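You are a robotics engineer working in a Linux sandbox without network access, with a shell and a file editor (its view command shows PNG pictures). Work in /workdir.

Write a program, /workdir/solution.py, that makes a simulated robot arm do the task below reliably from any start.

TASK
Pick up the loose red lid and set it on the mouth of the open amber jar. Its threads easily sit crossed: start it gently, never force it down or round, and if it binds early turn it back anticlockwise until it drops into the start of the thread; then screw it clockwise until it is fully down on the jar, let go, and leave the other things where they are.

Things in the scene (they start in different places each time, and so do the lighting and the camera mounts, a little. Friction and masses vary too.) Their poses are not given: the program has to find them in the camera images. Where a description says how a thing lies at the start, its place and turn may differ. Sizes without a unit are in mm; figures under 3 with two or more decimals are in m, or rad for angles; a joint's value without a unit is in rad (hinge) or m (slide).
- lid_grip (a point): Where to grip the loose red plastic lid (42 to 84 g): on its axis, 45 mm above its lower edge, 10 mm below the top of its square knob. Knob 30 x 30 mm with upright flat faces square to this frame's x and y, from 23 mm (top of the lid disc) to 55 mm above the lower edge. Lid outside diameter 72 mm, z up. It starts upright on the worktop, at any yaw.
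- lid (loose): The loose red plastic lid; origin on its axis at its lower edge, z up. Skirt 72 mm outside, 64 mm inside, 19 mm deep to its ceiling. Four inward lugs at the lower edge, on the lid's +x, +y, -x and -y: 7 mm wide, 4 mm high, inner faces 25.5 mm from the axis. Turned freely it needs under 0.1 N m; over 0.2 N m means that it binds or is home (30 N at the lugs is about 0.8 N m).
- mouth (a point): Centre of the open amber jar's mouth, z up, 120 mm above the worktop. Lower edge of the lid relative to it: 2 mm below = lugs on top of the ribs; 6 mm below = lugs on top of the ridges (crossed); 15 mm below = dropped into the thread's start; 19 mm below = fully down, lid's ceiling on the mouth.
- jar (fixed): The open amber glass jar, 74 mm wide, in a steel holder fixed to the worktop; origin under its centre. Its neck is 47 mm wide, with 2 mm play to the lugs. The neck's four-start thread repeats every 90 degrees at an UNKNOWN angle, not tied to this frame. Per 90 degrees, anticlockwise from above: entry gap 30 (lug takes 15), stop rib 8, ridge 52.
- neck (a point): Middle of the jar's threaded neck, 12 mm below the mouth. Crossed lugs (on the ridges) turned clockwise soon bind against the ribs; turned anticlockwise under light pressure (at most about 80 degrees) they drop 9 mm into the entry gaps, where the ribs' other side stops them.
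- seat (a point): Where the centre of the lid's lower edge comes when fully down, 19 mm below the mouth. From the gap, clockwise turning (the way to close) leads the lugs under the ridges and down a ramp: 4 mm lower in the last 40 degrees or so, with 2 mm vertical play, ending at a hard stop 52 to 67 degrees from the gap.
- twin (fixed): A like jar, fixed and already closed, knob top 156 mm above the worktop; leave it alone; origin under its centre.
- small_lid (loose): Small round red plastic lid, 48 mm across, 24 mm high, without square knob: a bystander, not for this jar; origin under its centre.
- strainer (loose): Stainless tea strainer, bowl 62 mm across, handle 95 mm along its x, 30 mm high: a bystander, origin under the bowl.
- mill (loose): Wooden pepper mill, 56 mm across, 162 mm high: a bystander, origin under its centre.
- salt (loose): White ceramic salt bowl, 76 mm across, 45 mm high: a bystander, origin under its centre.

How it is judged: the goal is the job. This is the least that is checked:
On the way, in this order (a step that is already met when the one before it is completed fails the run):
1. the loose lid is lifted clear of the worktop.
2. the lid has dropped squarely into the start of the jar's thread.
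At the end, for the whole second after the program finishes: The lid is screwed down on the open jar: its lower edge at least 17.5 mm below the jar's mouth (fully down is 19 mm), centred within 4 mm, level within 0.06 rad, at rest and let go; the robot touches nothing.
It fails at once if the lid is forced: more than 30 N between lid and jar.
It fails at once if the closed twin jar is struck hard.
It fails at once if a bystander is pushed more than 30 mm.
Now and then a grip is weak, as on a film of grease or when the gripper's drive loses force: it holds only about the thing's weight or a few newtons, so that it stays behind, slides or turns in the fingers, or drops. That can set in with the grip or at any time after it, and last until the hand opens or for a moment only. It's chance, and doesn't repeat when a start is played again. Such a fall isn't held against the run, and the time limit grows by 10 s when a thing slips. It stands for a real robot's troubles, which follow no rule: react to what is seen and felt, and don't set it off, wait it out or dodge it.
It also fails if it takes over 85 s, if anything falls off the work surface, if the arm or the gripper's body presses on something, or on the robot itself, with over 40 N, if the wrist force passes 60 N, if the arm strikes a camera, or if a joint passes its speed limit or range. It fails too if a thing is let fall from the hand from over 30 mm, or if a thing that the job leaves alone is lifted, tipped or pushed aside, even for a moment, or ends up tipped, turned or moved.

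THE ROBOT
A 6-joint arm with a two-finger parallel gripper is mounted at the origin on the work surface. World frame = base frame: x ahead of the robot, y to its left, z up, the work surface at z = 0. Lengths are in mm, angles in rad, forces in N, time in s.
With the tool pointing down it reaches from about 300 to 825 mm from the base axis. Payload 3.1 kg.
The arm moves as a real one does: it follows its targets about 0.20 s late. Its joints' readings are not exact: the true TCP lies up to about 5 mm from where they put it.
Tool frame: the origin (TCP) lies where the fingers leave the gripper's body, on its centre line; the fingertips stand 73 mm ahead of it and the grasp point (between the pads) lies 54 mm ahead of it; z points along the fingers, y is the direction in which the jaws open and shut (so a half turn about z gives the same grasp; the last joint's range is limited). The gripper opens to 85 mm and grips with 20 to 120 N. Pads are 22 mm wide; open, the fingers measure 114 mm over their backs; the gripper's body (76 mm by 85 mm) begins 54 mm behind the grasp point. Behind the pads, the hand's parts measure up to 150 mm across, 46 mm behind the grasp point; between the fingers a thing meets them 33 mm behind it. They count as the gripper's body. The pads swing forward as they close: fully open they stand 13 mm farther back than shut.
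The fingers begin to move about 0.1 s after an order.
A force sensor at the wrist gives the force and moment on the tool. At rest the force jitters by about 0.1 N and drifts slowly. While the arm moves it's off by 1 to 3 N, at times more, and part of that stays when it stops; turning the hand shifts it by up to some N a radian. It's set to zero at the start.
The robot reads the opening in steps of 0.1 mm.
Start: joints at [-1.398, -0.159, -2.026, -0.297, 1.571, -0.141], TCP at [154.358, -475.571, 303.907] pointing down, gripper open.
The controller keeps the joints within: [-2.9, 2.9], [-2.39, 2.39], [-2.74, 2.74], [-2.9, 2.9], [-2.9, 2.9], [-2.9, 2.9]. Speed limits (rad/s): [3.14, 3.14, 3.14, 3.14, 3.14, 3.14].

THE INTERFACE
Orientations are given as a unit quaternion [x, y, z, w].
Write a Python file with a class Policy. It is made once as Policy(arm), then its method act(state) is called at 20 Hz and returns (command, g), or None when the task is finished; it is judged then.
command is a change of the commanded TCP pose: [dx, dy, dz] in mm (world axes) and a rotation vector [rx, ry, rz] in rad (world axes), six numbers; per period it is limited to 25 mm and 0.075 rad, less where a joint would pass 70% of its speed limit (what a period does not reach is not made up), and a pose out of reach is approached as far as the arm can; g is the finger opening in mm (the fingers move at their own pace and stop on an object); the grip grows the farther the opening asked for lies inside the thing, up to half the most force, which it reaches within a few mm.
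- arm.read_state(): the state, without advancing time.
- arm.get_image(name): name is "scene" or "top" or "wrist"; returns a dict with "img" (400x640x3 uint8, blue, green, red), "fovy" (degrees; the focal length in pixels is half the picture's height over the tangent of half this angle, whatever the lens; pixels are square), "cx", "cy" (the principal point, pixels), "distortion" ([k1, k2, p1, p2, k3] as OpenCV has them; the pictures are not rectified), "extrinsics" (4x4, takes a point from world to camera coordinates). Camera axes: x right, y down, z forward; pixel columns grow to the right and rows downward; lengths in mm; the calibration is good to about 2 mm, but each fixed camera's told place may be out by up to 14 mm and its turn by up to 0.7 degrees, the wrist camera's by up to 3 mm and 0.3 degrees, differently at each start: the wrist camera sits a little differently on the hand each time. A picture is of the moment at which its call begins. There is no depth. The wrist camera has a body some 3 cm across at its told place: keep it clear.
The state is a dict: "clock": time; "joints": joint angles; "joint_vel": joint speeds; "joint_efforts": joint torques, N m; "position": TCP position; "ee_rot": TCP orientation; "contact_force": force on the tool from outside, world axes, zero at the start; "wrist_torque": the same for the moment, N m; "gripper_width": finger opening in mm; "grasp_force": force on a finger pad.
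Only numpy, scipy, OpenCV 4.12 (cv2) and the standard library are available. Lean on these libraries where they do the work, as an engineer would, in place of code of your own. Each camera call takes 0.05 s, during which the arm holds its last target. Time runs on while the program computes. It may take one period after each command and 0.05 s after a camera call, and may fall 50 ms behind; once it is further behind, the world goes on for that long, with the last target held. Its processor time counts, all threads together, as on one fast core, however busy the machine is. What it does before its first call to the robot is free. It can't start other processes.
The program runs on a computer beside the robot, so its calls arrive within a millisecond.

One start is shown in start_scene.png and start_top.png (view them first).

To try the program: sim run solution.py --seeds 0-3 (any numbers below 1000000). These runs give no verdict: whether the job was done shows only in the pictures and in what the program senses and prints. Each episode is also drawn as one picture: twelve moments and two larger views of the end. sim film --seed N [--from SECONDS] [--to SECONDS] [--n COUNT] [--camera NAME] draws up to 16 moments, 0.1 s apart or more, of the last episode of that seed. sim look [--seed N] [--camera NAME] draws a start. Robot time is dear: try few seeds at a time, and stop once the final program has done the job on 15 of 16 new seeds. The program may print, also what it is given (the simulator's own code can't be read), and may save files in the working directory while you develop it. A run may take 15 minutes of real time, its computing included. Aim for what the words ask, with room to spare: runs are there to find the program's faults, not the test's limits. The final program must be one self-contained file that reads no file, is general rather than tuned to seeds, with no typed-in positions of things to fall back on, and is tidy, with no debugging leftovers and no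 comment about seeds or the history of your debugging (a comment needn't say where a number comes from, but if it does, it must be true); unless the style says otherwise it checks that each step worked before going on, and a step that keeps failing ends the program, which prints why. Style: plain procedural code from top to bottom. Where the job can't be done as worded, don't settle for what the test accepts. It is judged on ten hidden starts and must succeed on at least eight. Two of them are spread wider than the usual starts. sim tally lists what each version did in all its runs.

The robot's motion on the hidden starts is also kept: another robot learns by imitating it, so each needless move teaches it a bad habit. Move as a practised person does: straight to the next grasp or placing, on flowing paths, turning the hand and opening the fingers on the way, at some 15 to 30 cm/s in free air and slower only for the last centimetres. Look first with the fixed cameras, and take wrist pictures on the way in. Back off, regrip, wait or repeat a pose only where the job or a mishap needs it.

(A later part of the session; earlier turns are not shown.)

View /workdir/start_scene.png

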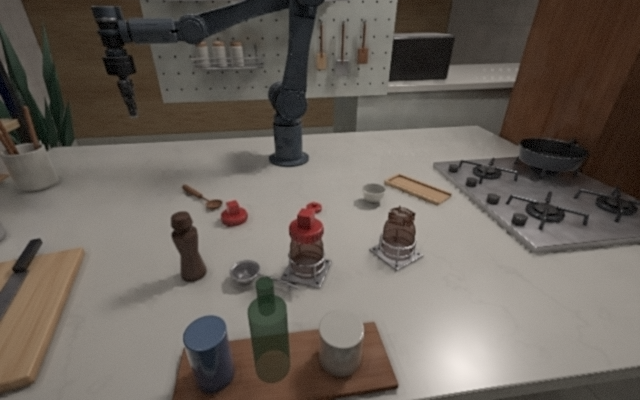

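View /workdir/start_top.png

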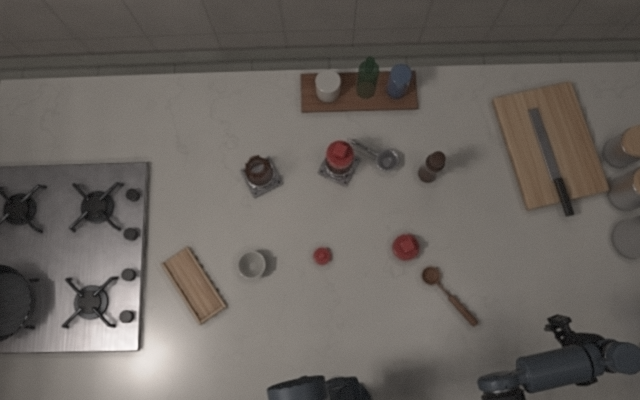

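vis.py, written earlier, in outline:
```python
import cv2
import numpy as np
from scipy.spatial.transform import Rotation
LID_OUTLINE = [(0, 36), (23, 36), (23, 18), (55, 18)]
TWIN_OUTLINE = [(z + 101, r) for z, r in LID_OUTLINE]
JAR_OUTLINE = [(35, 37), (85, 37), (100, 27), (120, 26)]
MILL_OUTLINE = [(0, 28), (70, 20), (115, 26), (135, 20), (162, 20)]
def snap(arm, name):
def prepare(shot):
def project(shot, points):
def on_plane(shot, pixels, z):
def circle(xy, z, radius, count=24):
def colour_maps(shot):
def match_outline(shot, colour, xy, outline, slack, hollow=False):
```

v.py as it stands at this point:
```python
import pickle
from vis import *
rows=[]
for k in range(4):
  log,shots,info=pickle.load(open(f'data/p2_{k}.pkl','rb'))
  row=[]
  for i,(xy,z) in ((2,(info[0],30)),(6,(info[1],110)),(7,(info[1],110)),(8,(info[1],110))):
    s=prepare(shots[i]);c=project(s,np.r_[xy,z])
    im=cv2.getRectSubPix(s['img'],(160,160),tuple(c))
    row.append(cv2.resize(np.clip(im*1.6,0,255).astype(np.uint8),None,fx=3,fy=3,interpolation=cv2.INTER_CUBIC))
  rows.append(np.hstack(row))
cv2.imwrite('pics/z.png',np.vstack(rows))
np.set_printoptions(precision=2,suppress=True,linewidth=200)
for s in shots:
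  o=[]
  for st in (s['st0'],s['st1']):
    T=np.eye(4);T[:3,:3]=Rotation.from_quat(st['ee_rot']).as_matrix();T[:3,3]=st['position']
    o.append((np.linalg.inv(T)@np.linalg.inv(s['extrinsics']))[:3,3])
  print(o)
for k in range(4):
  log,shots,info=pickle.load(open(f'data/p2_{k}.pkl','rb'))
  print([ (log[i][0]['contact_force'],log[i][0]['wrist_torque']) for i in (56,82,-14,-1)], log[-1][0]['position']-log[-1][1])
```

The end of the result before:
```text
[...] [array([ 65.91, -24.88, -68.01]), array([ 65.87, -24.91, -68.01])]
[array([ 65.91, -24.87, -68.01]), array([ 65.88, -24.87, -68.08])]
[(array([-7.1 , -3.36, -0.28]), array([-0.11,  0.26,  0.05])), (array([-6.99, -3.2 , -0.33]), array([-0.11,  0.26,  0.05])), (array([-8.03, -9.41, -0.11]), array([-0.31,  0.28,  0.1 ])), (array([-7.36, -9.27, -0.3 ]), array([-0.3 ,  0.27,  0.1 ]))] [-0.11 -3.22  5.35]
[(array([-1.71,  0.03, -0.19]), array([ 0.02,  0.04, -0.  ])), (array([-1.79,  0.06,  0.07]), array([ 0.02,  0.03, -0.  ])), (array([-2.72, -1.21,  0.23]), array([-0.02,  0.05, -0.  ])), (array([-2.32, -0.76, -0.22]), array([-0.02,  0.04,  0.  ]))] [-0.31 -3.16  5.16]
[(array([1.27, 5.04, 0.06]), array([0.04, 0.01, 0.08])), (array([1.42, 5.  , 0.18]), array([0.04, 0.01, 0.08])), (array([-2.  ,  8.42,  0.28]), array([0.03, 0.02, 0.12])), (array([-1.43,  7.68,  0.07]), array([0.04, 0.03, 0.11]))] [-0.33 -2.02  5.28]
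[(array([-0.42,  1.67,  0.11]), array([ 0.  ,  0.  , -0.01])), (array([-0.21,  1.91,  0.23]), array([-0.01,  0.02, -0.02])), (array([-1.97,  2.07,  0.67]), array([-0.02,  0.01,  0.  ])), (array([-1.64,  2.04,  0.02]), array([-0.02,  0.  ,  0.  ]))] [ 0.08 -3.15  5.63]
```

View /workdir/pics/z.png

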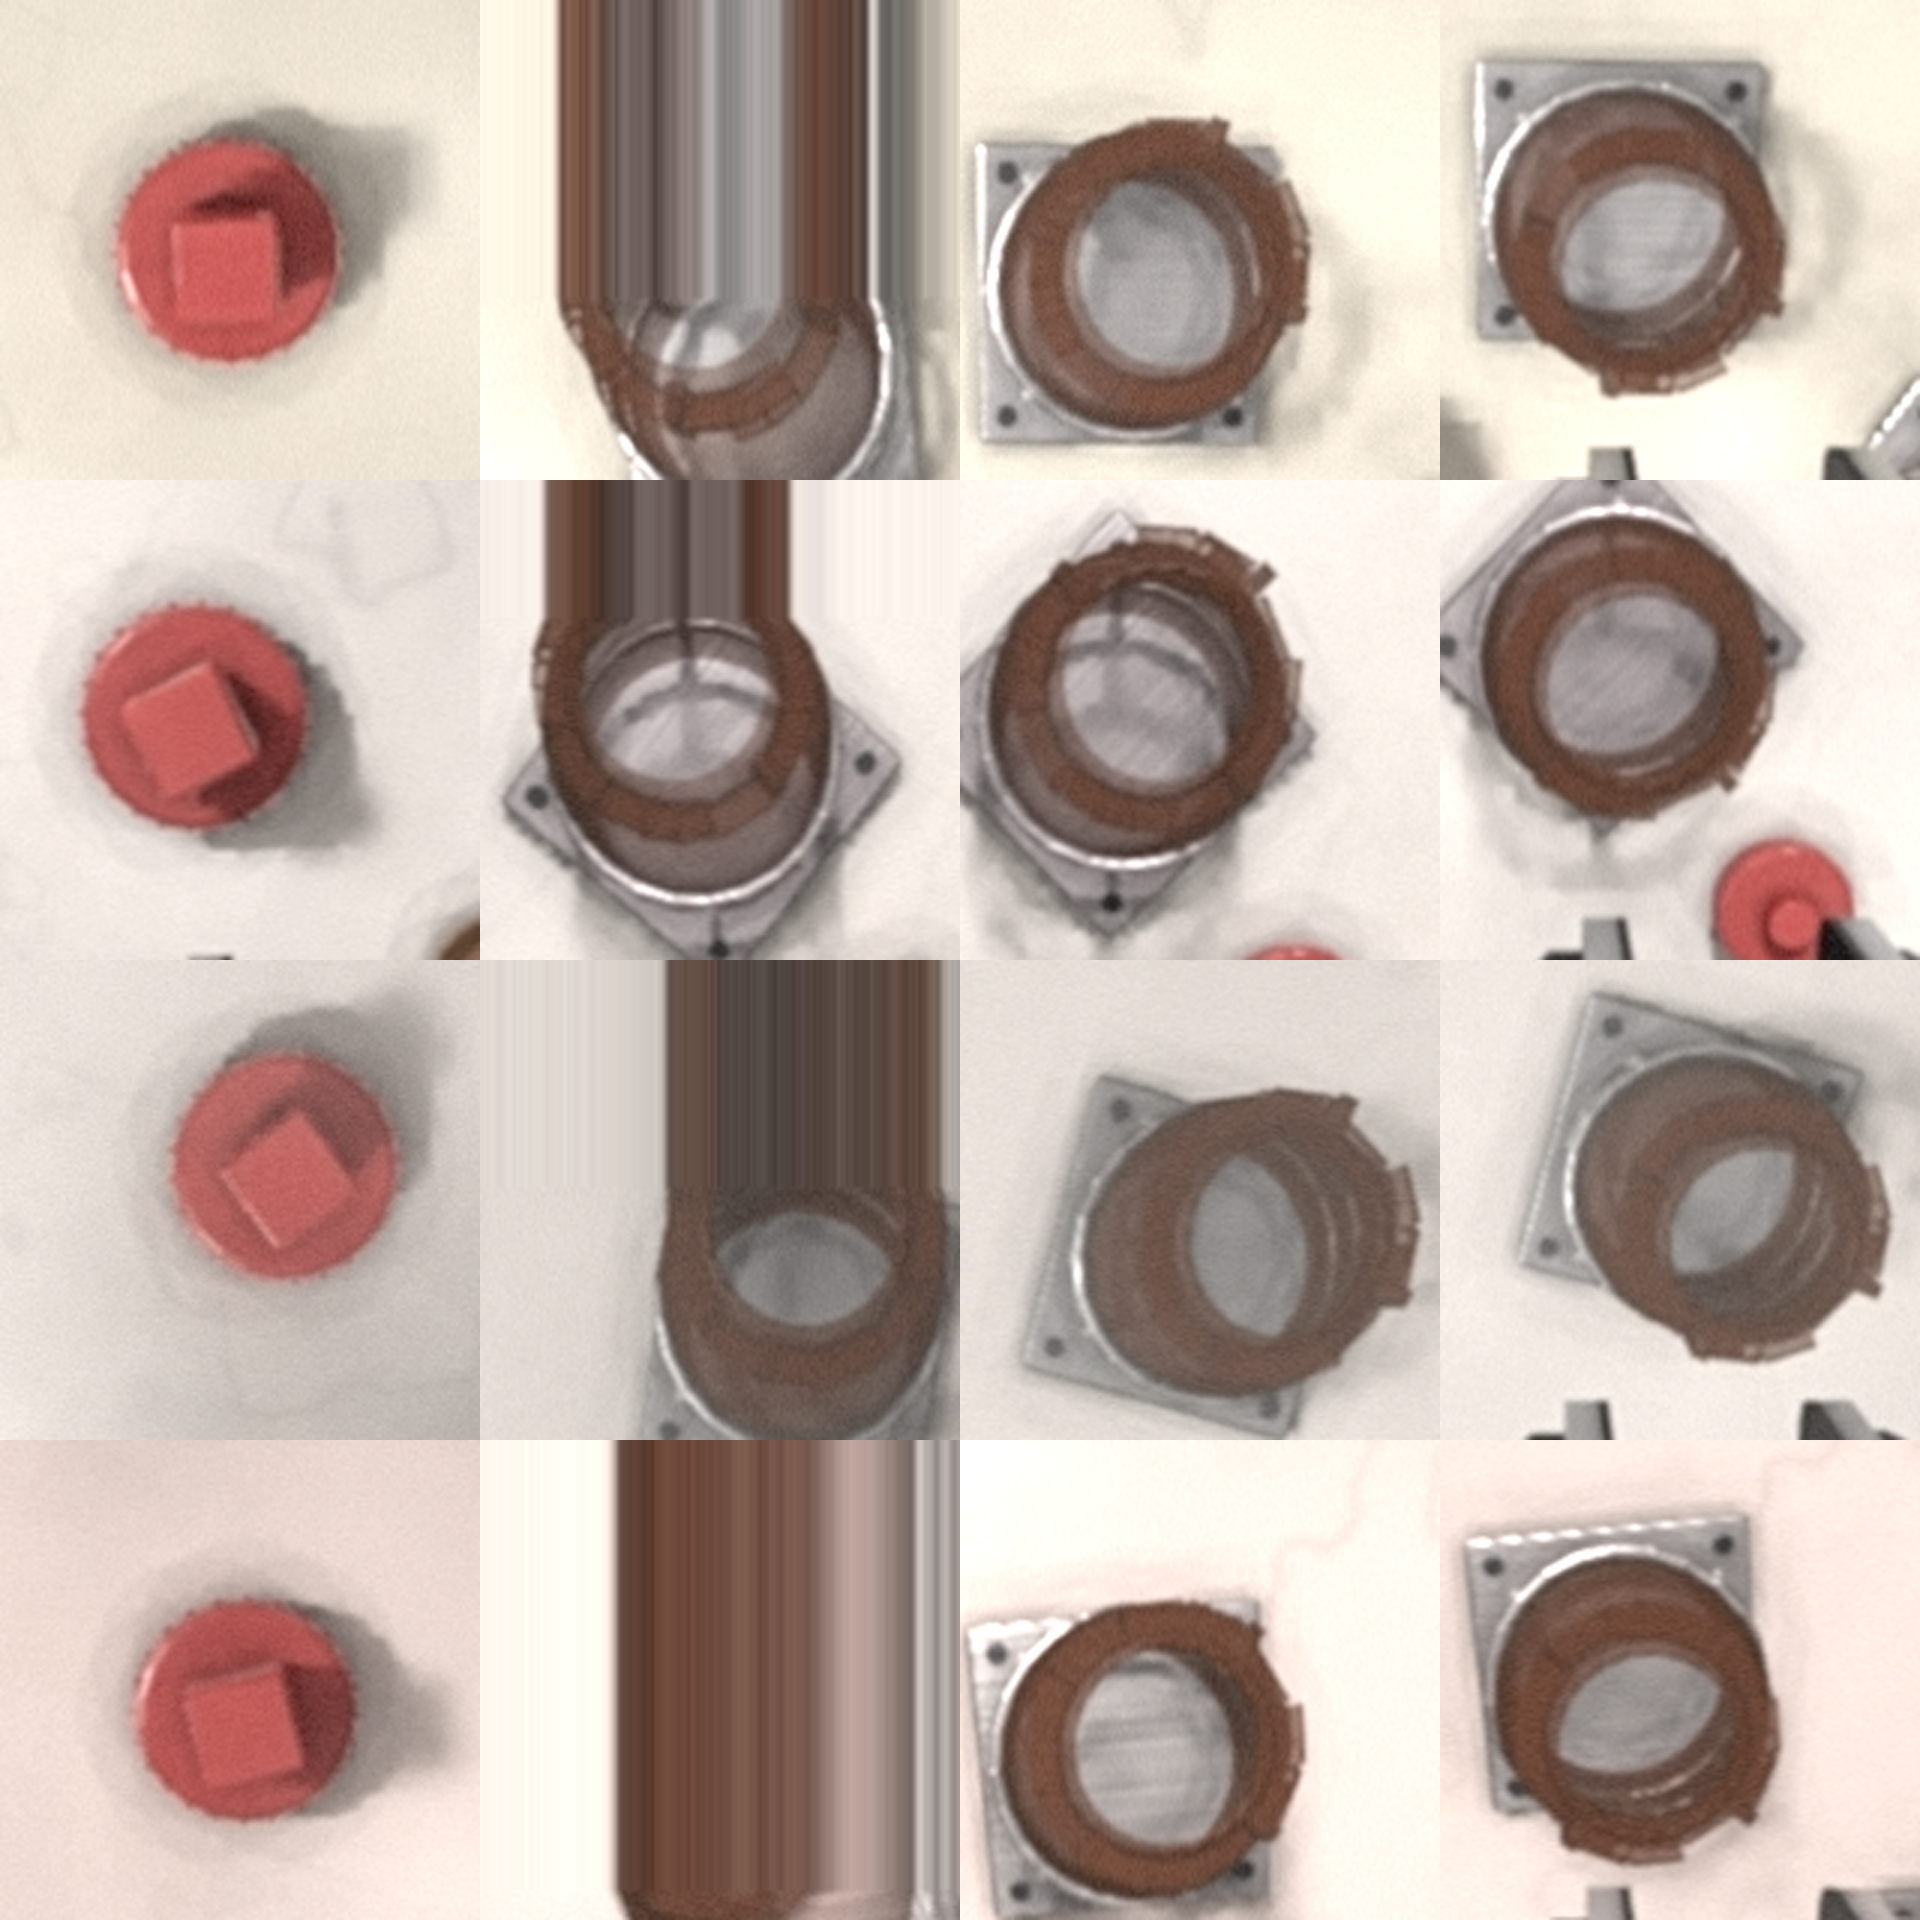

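```bash
cd /workdir; cat > v.py <<'E'
import pickle
from vis import *
rows=[]
for k in range(8):
  d=pickle.load(open(f'data/start{k}.pkl','rb'));s=prepare(d['wrist']);st=d['st']
  R=Rotation.from_quat(st['ee_rot']);w=st['gripper_width']/2
  row=[]
  for sg,x0 in ((-1,220),(1,450)):
    im=cv2.resize(np.clip(s['img'][235:315,x0:x0+80]*1.8,0,255).astype(np.uint8),None,fx=6,fy=6,interpolation=cv2.INTER_CUBIC)
    P=np.array([[11,sg*w,60],[-11,sg*w,60],[11,sg*(w+7),60],[11,sg*w,25]])
    for p in project(s,R.apply(P)+st['position']):
      cv2.circle(im,tuple(((p-[x0,235]+.5)*6).astype(int)),3,(0,0,255),-1)
    row.append(im)
  rows.append(np.hstack(row))
cv2.imwrite('pics/z.png',np.vstack([np.hstack(rows[i:i+2]) for i in range(0,8,2)]))
E
python3 v.py
```

View /workdir/pics/z.png

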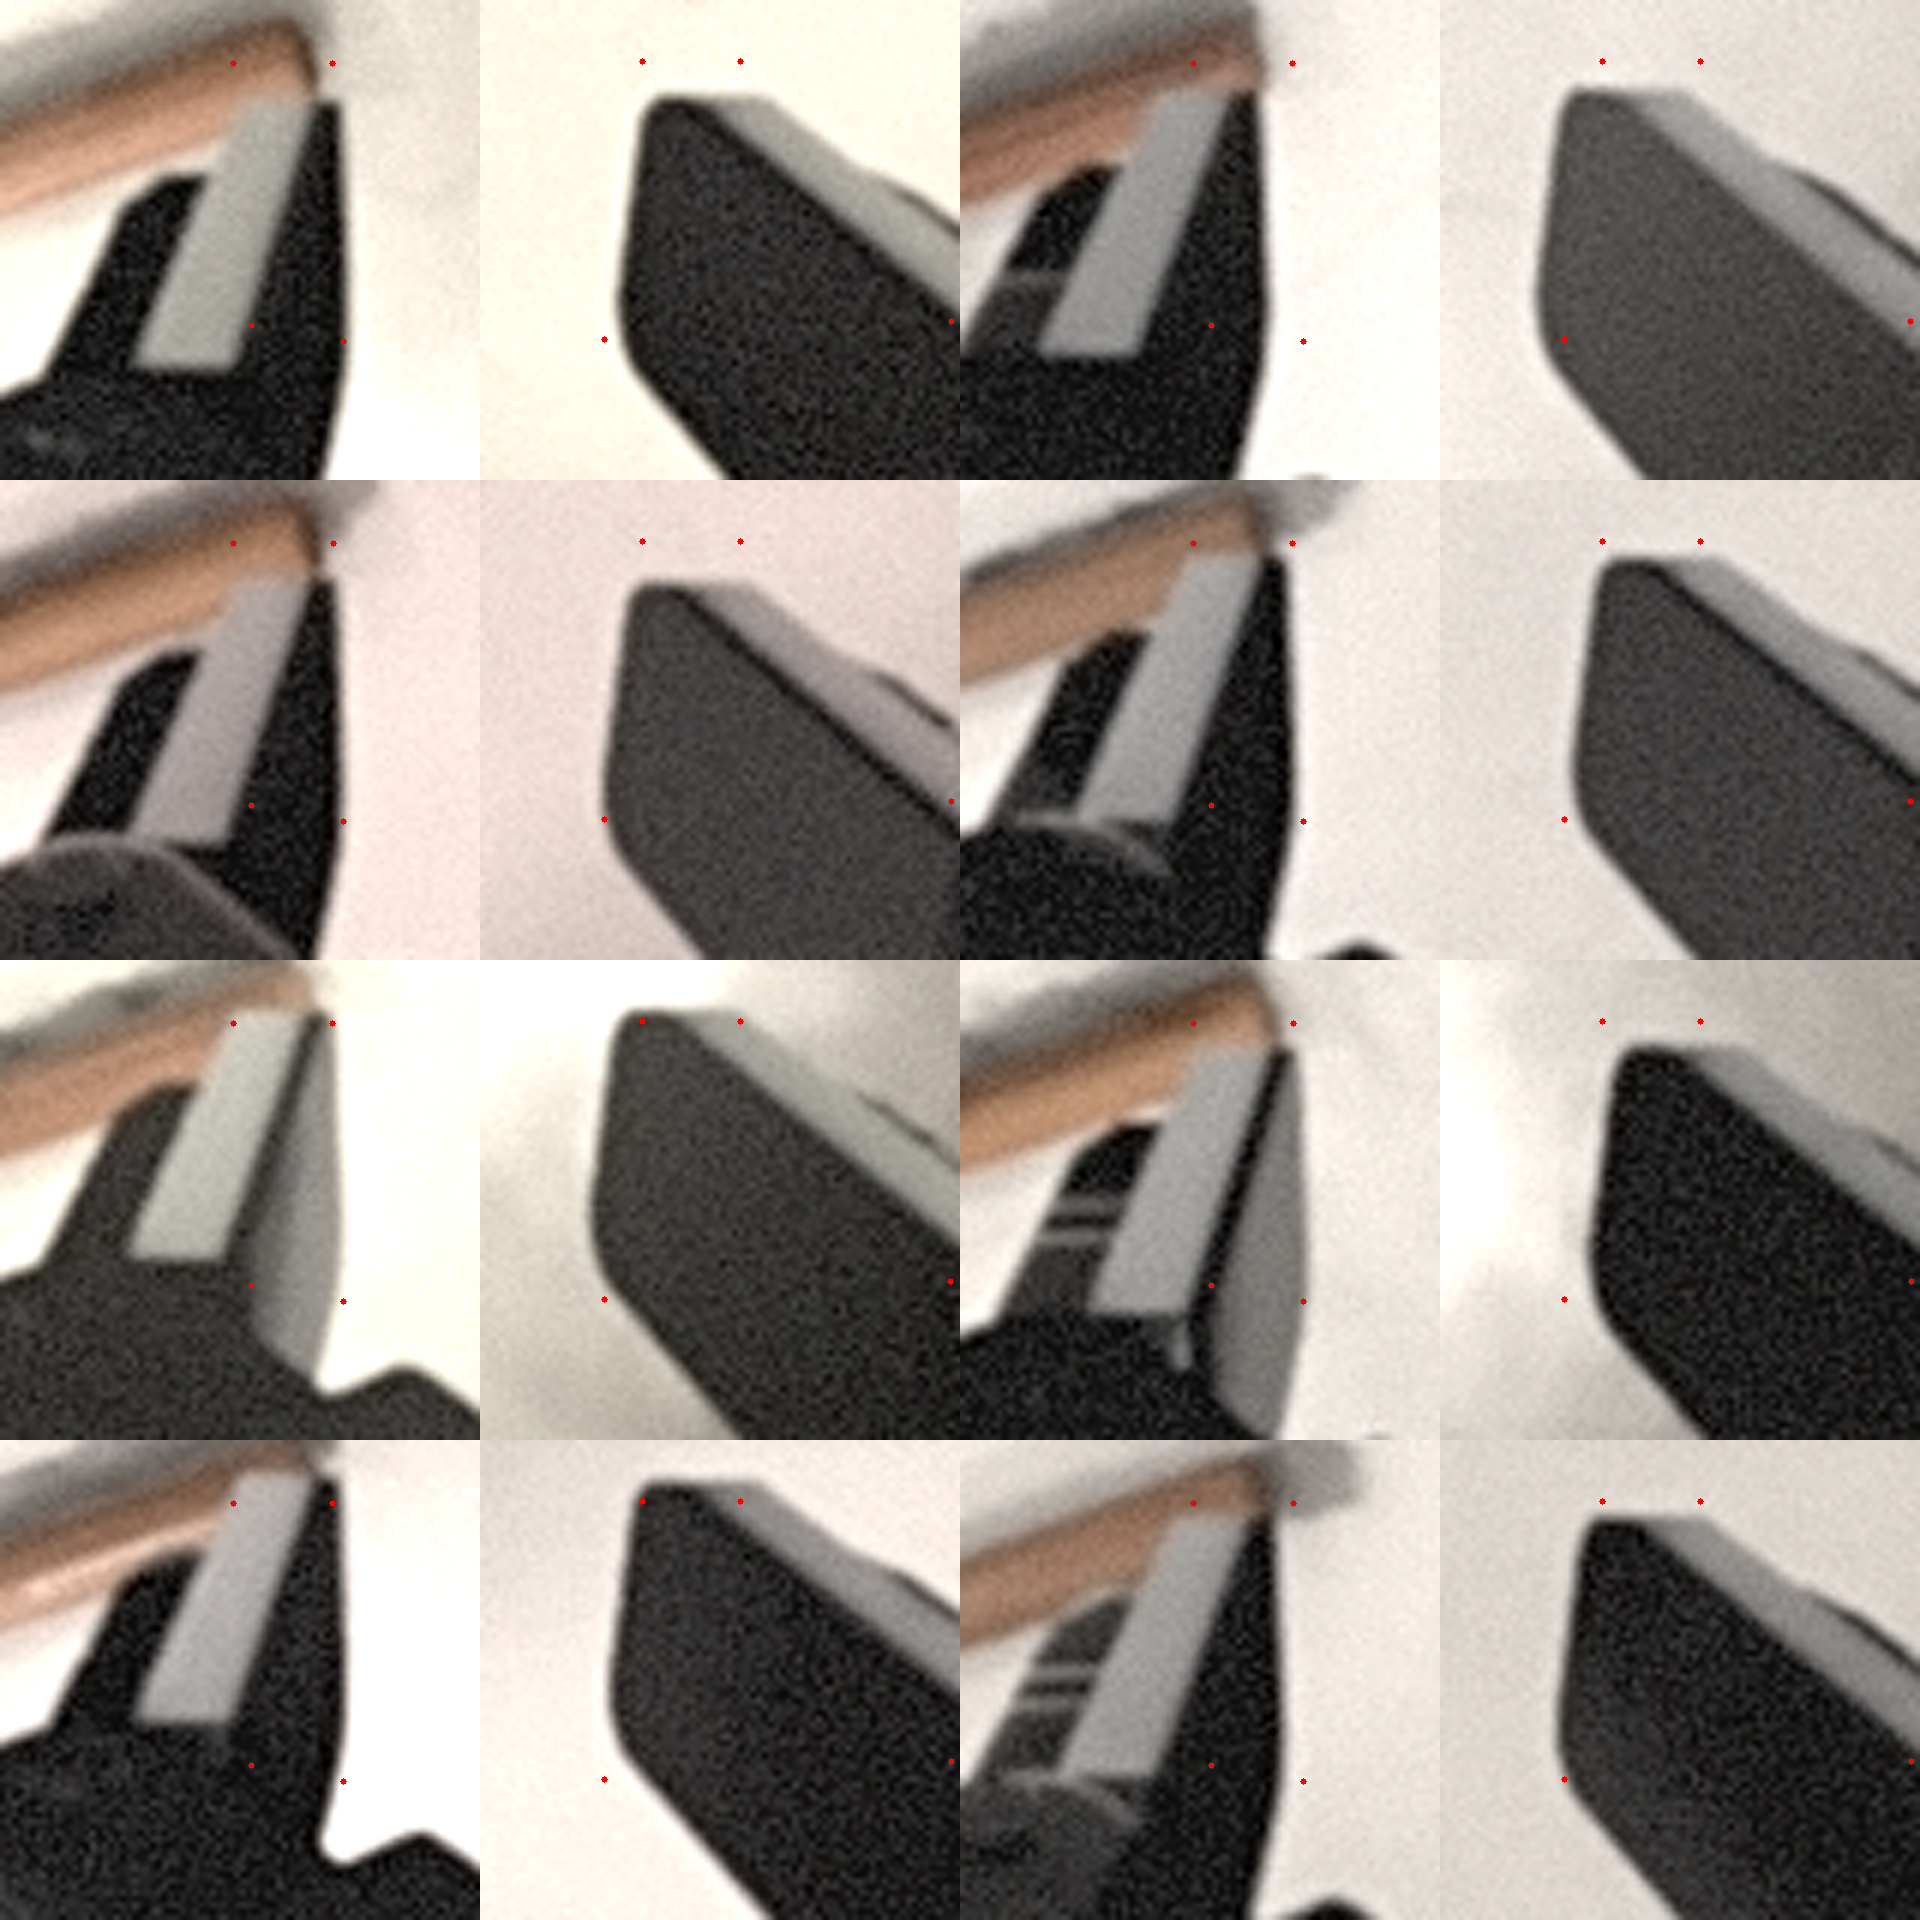

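```bash
cd /workdir; cat >> vis.py <<'E'


def sample(image, pixels):
    pixels = pixels.astype(np.float32)
    return cv2.remap(image, pixels[..., 0], pixels[..., 1], cv2.INTER_LINEAR, borderMode=cv2.BORDER_REPLICATE)


def fit_edges(shot, image, model, guess, spread, reaches, min_step):
    """Fit a model's outline to the places where the image falls off outwards."""
    x = np.array(guess, float)
    for reach in reaches:
        points, outward = model(x)
        pixels = project(shot, points)
        normals = project(shot, points + outward) - pixels
        normals /= np.linalg.norm(normals, axis=1, keepdims=True)
        steps = np.arange(-reach - 1, reach + 1.01, 0.5)
        profile = sample(image, pixels[:, None] + steps[:, None] * normals[:, None])
        fall = profile[:, :-4] - profile[:, 4:]
        rows = np.arange(len(fall))
        peak = fall[:, 1:-1].argmax(1) + 1
        a, b, c = (fall[rows, peak + k] for k in (-1, 0, 1))
        offset = steps[peak + 2] + 0.25 * np.clip((c - a) / np.maximum(2 * b - a - c, 1e-6), -1, 1)
        seen = (b > min_step) & (b >= a) & (b >= c) & np.all((pixels > 2) & (pixels < np.array(image.shape[::-1]) - 3), axis=1)
        jacobian = np.stack([((project(shot, model(x + 0.01 * e)[0]) - pixels) * normals).sum(1) / 0.01 for e in np.eye(len(x))], 1)
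        jacobian[np.abs(jacobian) > 20] = 0
        dx = np.zeros(len(x))
        for scale in np.geomspace(reach, 0.7, 8):
            weight = seen / (1 + ((offset - jacobian @ dx) / scale) ** 2) ** 2
            prior = 1 / np.square(spread)
            dx = np.linalg.solve(jacobian.T * weight @ jacobian + np.diag(prior), jacobian.T @ (weight * offset) + prior * (guess - x))
        x += dx
    res = offset - jacobian @ dx
    shot['dbg'] = (pixels + normals * offset[:, None], seen, res)
    return x, np.mean(seen & (np.abs(res) < 1.2))


def warmth(shot):
    img = cv2.GaussianBlur(shot["img"], (0, 0), 0.8).astype(np.float32)
    white = np.median(img[:230:6, ::6].reshape(-1, 3), axis=0)
    return img[..., 2] / white[2] - img[..., 1] / white[1], img[..., 1] / white[1]


def lid_rim(shot, x, radius=36.0):
    ring = circle((0, 0), 0, 1.0, 72)
    points = x + radius * ring
    points[:, 2] += np.where(((shot["pose"][:3, 3] - points) * ring).sum(1) > 0, 0, 23)
    return points, ring


def jar_hole(shot, x, r1=20., r2=20., depth=25.):
    ring = circle((0, 0), 0, 1.0, 72)
    eye = shot["pose"][:3, 3]
    upper = x + r1 * ring
    lower = x + r2 * ring - [0, 0, depth]
    through = eye + (upper - eye) * (eye[2] - x[2] + depth) / (eye[2] - x[2])
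    use = np.linalg.norm((through - x)[:, :2], axis=1) < r2
    return np.where(use[:, None], upper, lower), ring
E
cat > v.py <<'E'
import pickle,time
from vis import *
np.set_printoptions(precision=2,suppress=True,linewidth=200)
out=[]
for k in range(16):
  d=pickle.load(open(f'data/start{k}.pkl','rb'));s=prepare(d['wrist']);st=d['st']
  R=Rotation.from_quat(st['ee_rot']);w=st['gripper_width']/2
  P=np.array([[x,sg*w,60] for sg in (-1,1) for x in np.linspace(-4,4,8)]+[[10,w+y,60] for y in np.linspace(3,4.5,8)])
  N=np.array([[0,-1,0]]*8+[[0,1,0]]*8+[[-1,0,0]]*8)
  g=np.log(cv2.GaussianBlur(s['img'][...,1],(0,0),.8).astype(np.float32)+40)
  x,q=fit_edges(s,g,lambda x:(R.apply(P+x)+st['position'],R.apply(N)),np.zeros(3),[10,10,10],(12,3),.1)
  out.append(x);print(x,q,2*w)
print(np.mean(out,0),np.std(out,0))
ims=[]
for k in range(4):
  log,shots,info=pickle.load(open(f'data/p2_{k}.pkl','rb'))
  print(k,info)
  for i in range(6):
    s=prepare(shots[i]);t=time.time();red,_=warmth(s)
    x,q=fit_edges(s,red,lambda x:lid_rim(s,x),np.r_[info[0],0],[30,30,10],(25,8,3),.04)
    print('  lid',x,q,s['pose'][:3,3],time.time()-t)
  for i in (7,8):
    s=prepare(shots[i]);red,g=warmth(s)
    im=np.log(g+.05)-3*red
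    x,q=fit_edges(s,im,lambda x:jar_hole(s,np.r_[x[:2],120],*x[2:]),np.r_[info[1],20,20,25],[30,30,2,2,10],(16,10,5,3),.1)
    print('  jar',x,q,s['pose'][:3,3])
    c=project(s,np.r_[x[:2],110]);
    v=cv2.resize(cv2.getRectSubPix(np.clip(s['img']*1.6,0,255).astype(np.uint8),(121,121),tuple(c)),None,fx=4,fy=4,interpolation=cv2.INTER_CUBIC)
    for p,se,r in zip(*s['dbg']): cv2.circle(v,tuple(((p-c+60.5)*4).astype(int)),2,(0,255,0) if se and abs(r)<1.2 else (0,0,255),-1)
    for p in project(s,circle(x,120,23.5,60)): cv2.circle(v,tuple(((p-c+60.5)*4).astype(int)),1,(255,255,0),-1)
    ims.append(v)
cv2.imwrite('pics/z.png',np.vstack([np.hstack(ims[:4]),np.hstack(ims[4:])]))
E
python3 v.py
```

View /workdir/pics/z.png

```text
[-1.86  0.34 -0.71] 1.0 85.40999999999998
[-1.32 -2.59 -0.3 ] 1.0 85.40999999999998
[-2.81 -0.17  0.36] 1.0 85.40999999999998
[-0.08 -0.53 -1.17] 1.0 85.40999999999998
[ 0.43 -0.31  2.77] 1.0 85.40999999999998
[ 1.65 -2.13 -6.76] 0.7916666666666666 85.40999999999998
[1.72 0.15 1.07] 1.0 85.40999999999998
[-0.32 -1.41 -0.81] 1.0 85.40999999999998
[-1.31 -1.4  -0.71] 1.0 85.40999999999998
[-0.35  0.73 -0.37] 1.0 85.40999999999998
[-0.55 -2.47  2.2 ] 0.6666666666666666 85.40999999999998
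[ 0.54 -0.78 -1.69] 1.0 85.40999999999998
[-2.91  0.28  0.62] 1.0 85.40999999999998
[-0.51  1.01 -1.01] 1.0 85.40999999999998
[-1.6   0.22  0.1 ] 1.0 85.40999999999998
[ 0.1  -3.16 -1.38] 1.0 85.40999999999998
[-0.57 -0.76 -0.49] [1.31 1.24 2.02]
0 (array([ 521.13, -188.76]), array([565.74, 210.78]))
  lid [ 518.02 -179.72  -15.14] 0.8055555555555556 [ 444.39 -311.65  339.06] 0.019850492477416992
  lid [ 514.56 -183.06  -14.46] 0.9861111111111112 [ 524.17 -226.11  328.57] 0.01285696029663086
  lid [ 513.62 -184.24  -13.78] 1.0 [ 558.29 -192.7   325.04] 0.007415294647216797
  lid [ 513.26 -184.45  -14.16] 1.0 [ 566.1  -186.68  324.05] 0.007556438446044922
  lid [ 512.73 -184.7   -14.36] 0.9583333333333334 [ 571.11 -180.1   298.13] 0.009139776229858398
  lid [ 510.97 -186.01  -16.08] 0.7638888888888888 [ 576.27 -166.74  244.59] 0.010367155075073242
  jar [553.38 210.1   19.15  21.11  32.99] 0.7083333333333334 [526.37 214.16 323.99]
  jar [557.76 214.21  19.36  21.29  42.23] 0.7083333333333334 [566.36 254.15 319.15]
1 (array([ 430.8, -162. ]), array([472.99,  64.69]))
  lid [ 432.47 -142.22  -15.73] 0.8333333333333334 [ 388.77 -295.71  341.74] 0.007691144943237305
  lid [ 429.16 -145.58  -14.56] 0.9722222222222222 [ 446.73 -204.09  331.93] 0.008121490478515625
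  lid [ 428.26 -146.91  -13.48] 0.9861111111111112 [ 470.11 -166.38  324.63] 0.007620811462402344
  lid [ 428.07 -147.09  -13.35] 1.0 [ 475.77 -159.92  324.05] 0.0074694156646728516
  lid [ 427.53 -147.25  -13.27] 1.0 [ 480.95 -153.53  298.67] 0.009460926055908203
  lid [ 427.38 -147.98  -11.56] 0.9305555555555556 [ 486.01 -140.01  244.7 ] 0.01013493537902832
  jar [470.21  75.78  19.59  21.14  20.15] 0.7777777777777778 [433.72  68.12 324.13]
  jar [470.43  78.82  19.86  19.24  27.48] 0.5694444444444444 [473.44 108.11 318.99]
2 (array([ 511.9 , -196.24]), array([582.33,  97.66]))
  lid [ 523.42 -207.44  -15.22] 0.6805555555555556 [ 438.65 -316.43  339.56] 0.008114337921142578
  lid [ 519.61 -209.86  -13.7 ] 1.0 [ 516.31 -232.43  328.57] 0.0071413516998291016
  lid [ 518.44 -210.65  -13.62] 1.0 [ 549.33 -199.99  325.05] 0.007229328155517578
  lid [ 517.98 -210.86  -14.16] 1.0 [ 556.87 -194.15  324.06] 0.007529020309448242
  lid [ 517.63 -211.19  -14.35] 0.9722222222222222 [ 561.89 -187.62  298.18] 0.008478879928588867
  lid [ 517.49 -211.71  -12.52] 0.7777777777777778 [ 567.05 -174.22  244.61] 0.009645462036132812
  jar [575.39  98.55  20.22  21.68  14.49] 0.06944444444444445 [543.06 101.03 324.15]
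  jar [582.33  97.66  20.    20.    25.  ] 0.0 [582.62 142.18 319.07]
3 (array([ 509.64, -234.17]), array([552.53, 295.11]))
  lid [ 500.24 -230.06  -18.51] 0.8055555555555556 [ 437.03 -340.44  339.23] 0.010911941528320312
  lid [ 496.83 -234.24  -14.75] 1.0 [ 514.95 -265.02  328.89] 0.011295557022094727
  lid [ 495.12 -235.21  -15.93] 1.0 [ 547.28 -237.28  325.08] 0.010829925537109375
  lid [ 494.3  -235.52  -17.07] 0.9722222222222222 [ 554.6  -232.07  324.07] 0.010092496871948242
  lid [ 494.04 -235.55  -16.87] 0.9027777777777778 [ 559.49 -225.59  298.  ] 0.011975765228271484
  lid [ 494.25 -235.92  -13.26] 0.7638888888888888 [ 564.76 -212.15  244.58] 0.010672807693481445
  jar [537.84 288.63  18.75  20.14  36.43] 0.6805555555555556 [513.11 298.41 323.98]
  jar [539.3  290.54  18.42  16.95  41.67] 0.5416666666666666 [553.22 338.53 319.45]
```

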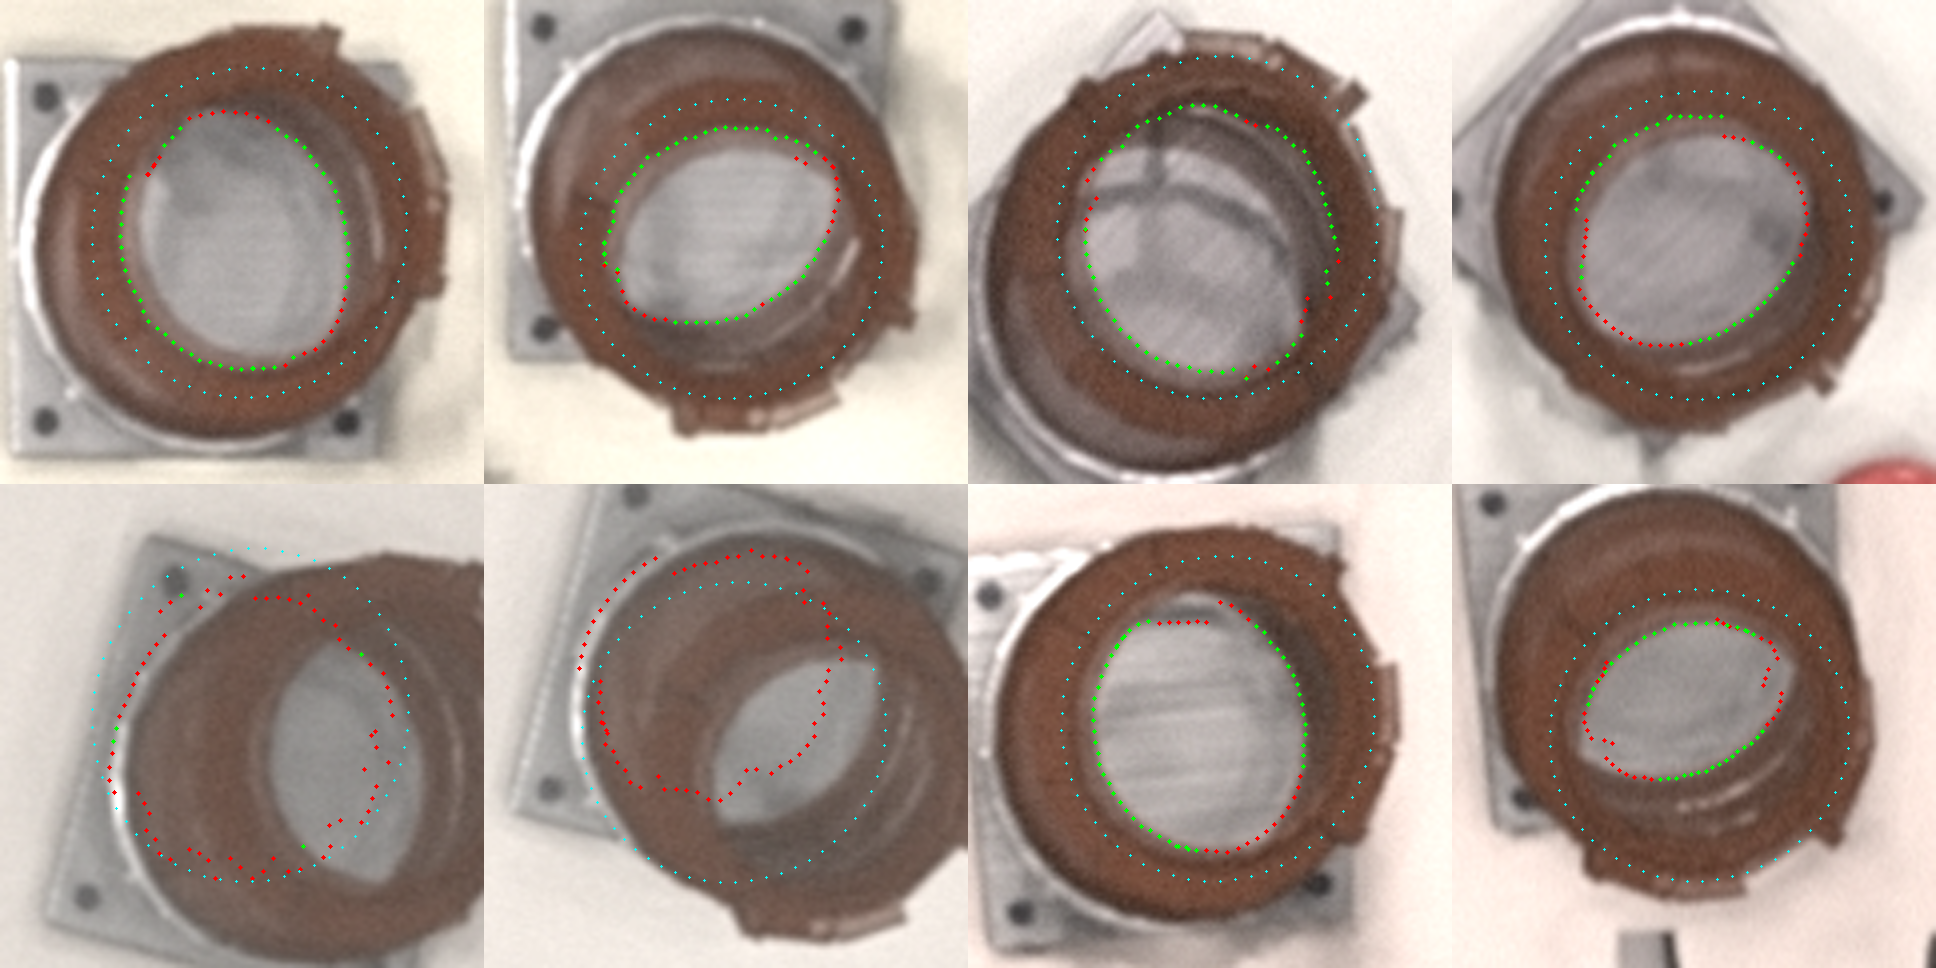

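```bash
cd /workdir; cat >> vis.py <<'E'


def knob_yaw(shot, centre):
    """Yaw (modulo a quarter turn) at which the knob's top square lies on the strongest edges."""
    img = cv2.GaussianBlur(shot["img"], (0, 0), 0.7).astype(np.float32)
    grey = img[..., 2] + img[..., 1]
    yaws = np.radians(np.arange(0, 360, 2.0))
    normal = np.c_[np.cos(yaws), np.sin(yaws), 0 * yaws][:, None, None]
    along = np.c_[-np.sin(yaws), np.cos(yaws), 0 * yaws][:, None, None]
    points = centre + [0, 0, 55] + normal * np.arange(12.5, 17.6, 0.5)[:, None, None] + along * np.linspace(-13, 13, 14)[:, None]
    values = sample(grey, project(shot, points).reshape(len(yaws), -1, 2)).reshape(points.shape[:3])
    steps = values[:, 3:] - values[:, :-3]
    score = np.sqrt(np.abs(steps.mean(2)).max(1)).reshape(4, -1).sum(0)
    score = score + 0.5 * (np.roll(score, 1) + np.roll(score, -1))
    return yaws[score.argmax()], score.max() / np.median(score)
E
cat > v.py <<'E'
import pickle,time
from vis import *
np.set_printoptions(precision=2,suppress=True,linewidth=200)
ims=[]
for k in range(4):
  log,shots,info=pickle.load(open(f'data/p2_{k}.pkl','rb'))
  print(k,info)
  for i in range(6):
    s=prepare(shots[i]);t=time.time();red,_=warmth(s)
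    x,q=fit_edges(s,red,lambda x:lid_rim(s,np.r_[x[:2],0],x[2]),np.r_[info[0],35],[30,30,2],(25,8,3),.04)
    y,c=knob_yaw(s,np.r_[x[:2],0])
    print('  lid',x,q,s['pose'][:3,3],np.degrees(y),c,time.time()-t)
    if i in (0,3,5):
      c=project(s,np.r_[x[:2],20]);
      v=cv2.resize(cv2.getRectSubPix(np.clip(s['img']*1.6,0,255).astype(np.uint8),(121,121),tuple(c)),None,fx=4,fy=4,interpolation=cv2.INTER_CUBIC)
      for p,se,r in zip(*s['dbg']): cv2.circle(v,tuple(((p-c+60.5)*4).astype(int)),1,(0,255,0) if se and abs(r)<1.2 else (255,0,255),-1)
      for a in range(4):
        p=project(s,np.r_[x[:2]+21.2*np.array([np.cos(y+np.pi/4+a*np.pi/2),np.sin(y+np.pi/4+a*np.pi/2)]),55]); cv2.circle(v,tuple(((p-c+60.5)*4).astype(int)),2,(255,255,0),-1)
      ims.append(v)
cv2.imwrite('pics/z.png',np.vstack([np.hstack(ims[i:i+3]) for i in (0,3,6,9)]))
E
python3 v.py
```

View /workdir/pics/z.png

```text
0 (array([ 521.13, -188.76]), array([565.74, 210.78]))
  lid [ 514.77 -185.57   34.15] 0.7638888888888888 [ 444.39 -311.65  339.06] 88.0 1.3401341 0.04846334457397461
  lid [ 514.98 -185.     34.36] 0.9861111111111112 [ 524.17 -226.11  328.57] 2.0 1.7225425 0.038140296936035156
  lid [ 515.53 -184.62   34.38] 1.0 [ 558.29 -192.7   325.04] 2.0 1.7109158 0.023725032806396484
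  lid [ 515.61 -184.63   34.32] 1.0 [ 566.1  -186.68  324.05] 2.0 1.6576192 0.02554488182067871
  lid [ 515.65 -184.55   34.23] 0.9305555555555556 [ 571.11 -180.1   298.13] 88.0 1.5205777 0.02710127830505371
  lid [ 515.26 -184.8    33.5 ] 0.75 [ 576.27 -166.74  244.59] 2.0 1.5529112 0.02119302749633789
1 (array([ 430.8, -162. ]), array([472.99,  64.69]))
  lid [ 430.43 -149.22   34.12] 0.8194444444444444 [ 388.77 -295.71  341.74] 22.0 1.2854033 0.035108327865600586
  lid [ 429.93 -148.16   34.31] 0.9861111111111112 [ 446.73 -204.09  331.93] 24.000000000000004 1.6039362 0.026484012603759766
  lid [ 430.06 -147.73   34.45] 1.0 [ 470.11 -166.38  324.63] 24.000000000000004 1.6832302 0.023714303970336914
  lid [ 430.11 -147.64   34.47] 1.0 [ 475.77 -159.92  324.05] 24.000000000000004 1.6434313 0.02299976348876953
  lid [ 430.01 -147.54   34.32] 0.9861111111111112 [ 480.95 -153.53  298.67] 24.000000000000004 1.6967499 0.02972245216369629
  lid [ 430.2  -147.59   34.18] 0.9305555555555556 [ 486.01 -140.01  244.7 ] 24.000000000000004 1.6797595 0.02288961410522461
2 (array([ 511.9 , -196.24]), array([582.33,  97.66]))
  lid [ 519.86 -212.     33.96] 0.7361111111111112 [ 438.65 -316.43  339.56] 36.0 1.4853411 0.022568464279174805
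  lid [ 519.48 -210.8    34.42] 1.0 [ 516.31 -232.43  328.57] 36.0 1.9130894 0.023229122161865234
  lid [ 519.8  -210.18   34.47] 1.0 [ 549.33 -199.99  325.05] 36.0 1.8613755 0.022376060485839844
  lid [ 519.73 -210.09   34.37] 1.0 [ 556.87 -194.15  324.06] 34.0 1.7947944 0.01920318603515625
  lid [ 519.74 -210.03   34.17] 0.9861111111111112 [ 561.89 -187.62  298.18] 34.0 1.757973 0.019980907440185547
  lid [ 520.14 -209.7    34.07] 0.7916666666666666 [ 567.05 -174.22  244.61] 34.0 1.8290349 0.027348041534423828
3 (array([ 509.64, -234.17]), array([552.53, 295.11]))
  lid [ 496.86 -236.17   33.87] 0.8472222222222222 [ 437.03 -340.44  339.23] 12.000000000000002 1.2297858 0.022455453872680664
  lid [ 497.68 -235.62   34.3 ] 1.0 [ 514.95 -265.02  328.89] 12.000000000000002 1.7041017 0.025636911392211914
  lid [ 497.67 -235.28   34.17] 1.0 [ 547.28 -237.28  325.08] 14.0 1.7472329 0.020298242568969727
  lid [ 497.49 -235.33   33.99] 0.9583333333333334 [ 554.6  -232.07  324.07] 12.000000000000002 1.7480125 0.019597530364990234
  lid [ 497.85 -234.98   33.9 ] 0.8888888888888888 [ 559.49 -225.59  298.  ] 12.000000000000002 1.6878829 0.023732900619506836
  lid [ 498.29 -234.58   33.99] 0.7083333333333334 [ 564.76 -212.15  244.58] 12.000000000000002 1.7702422 0.021312236785888672
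```

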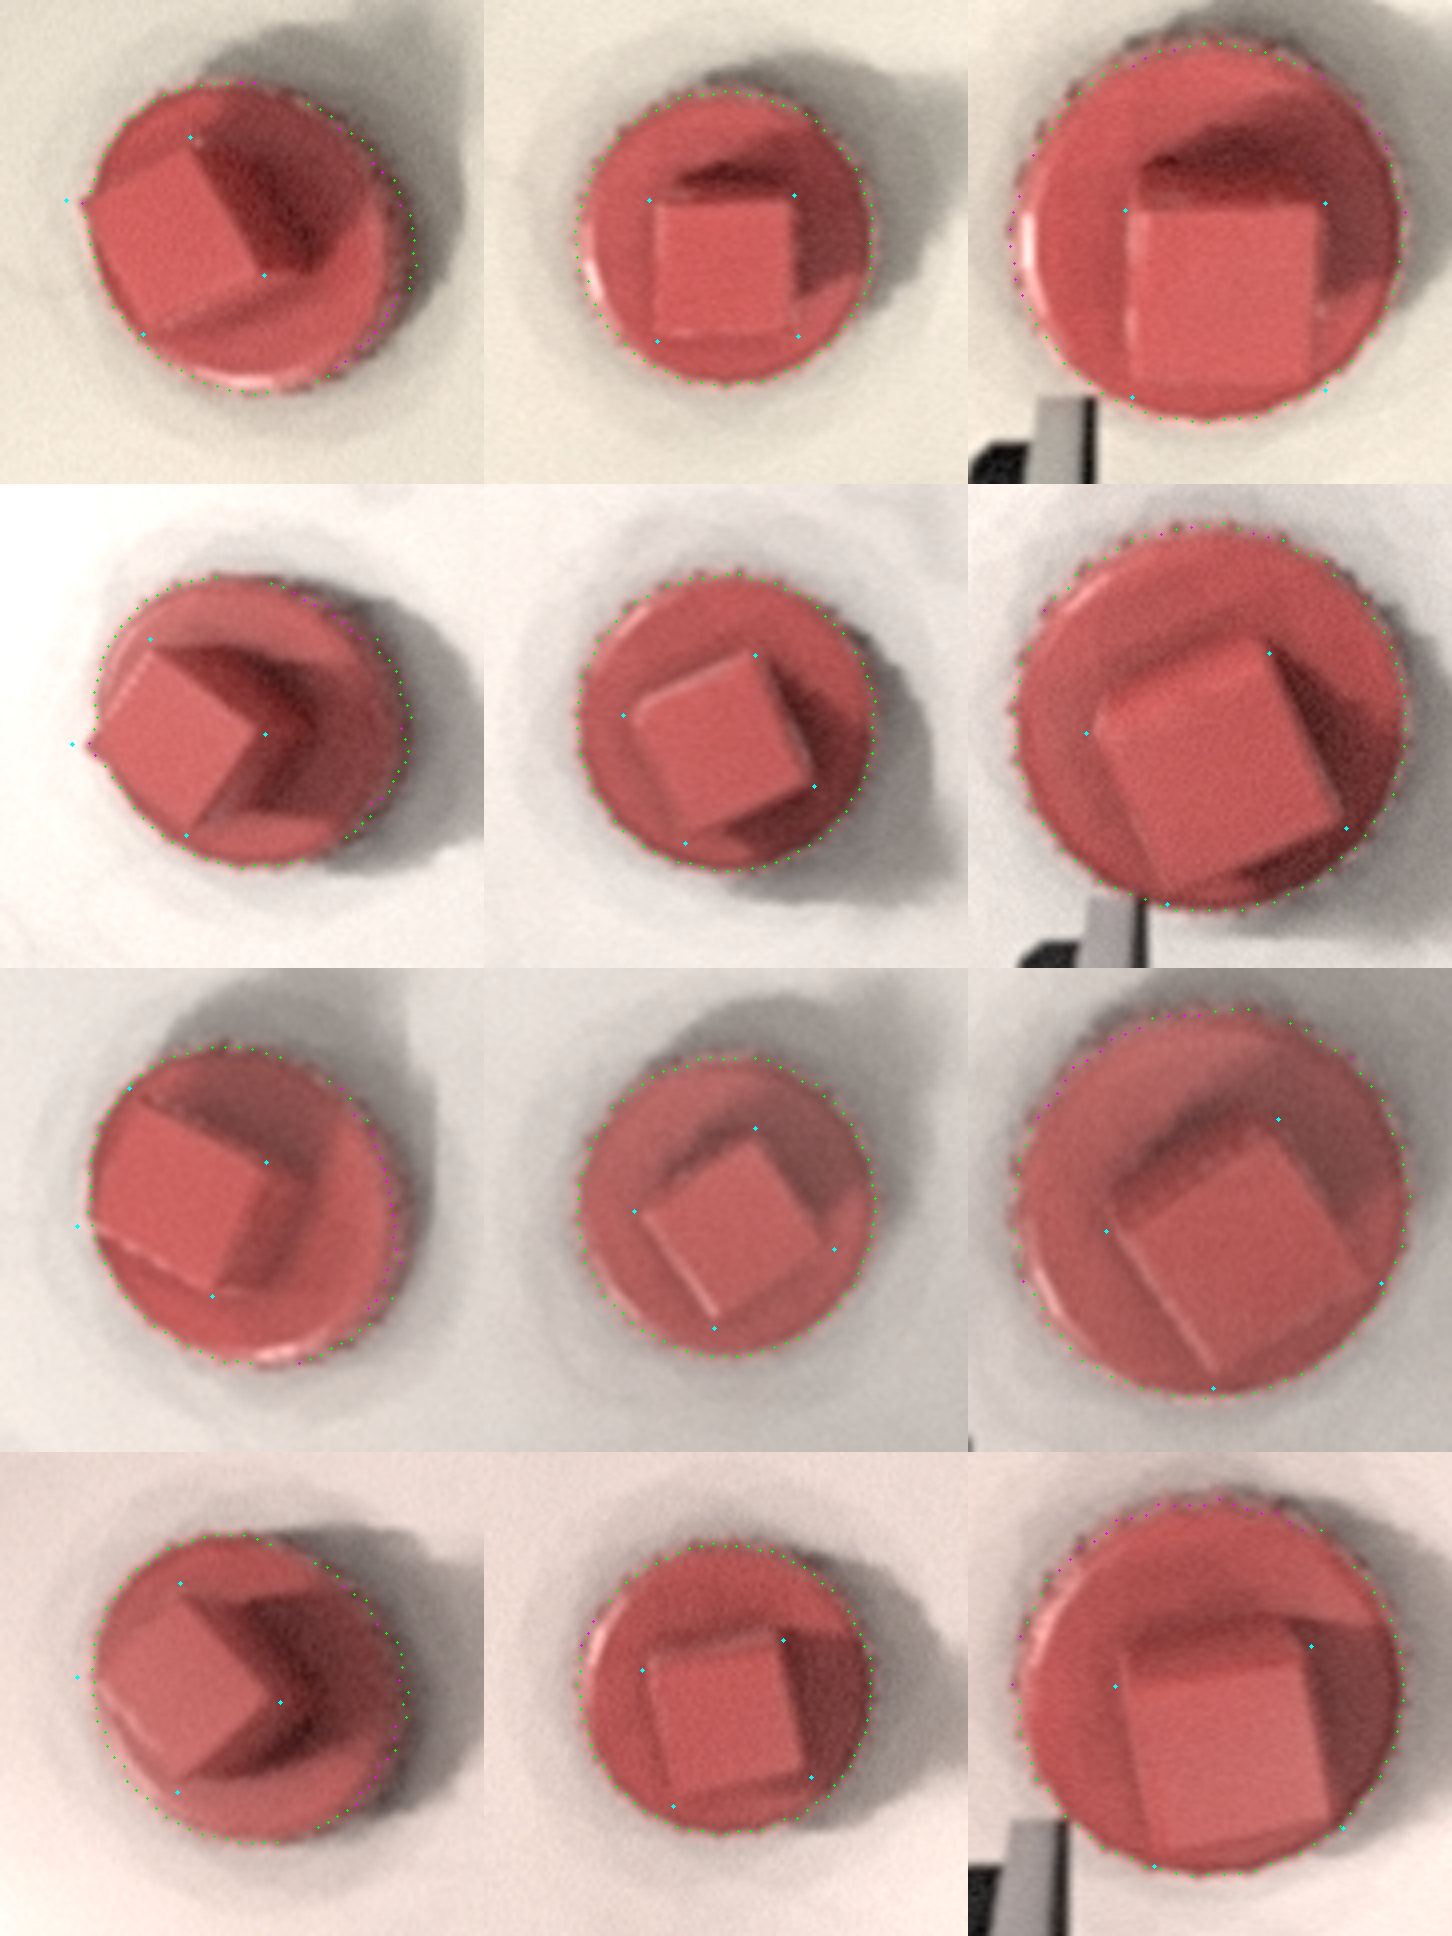

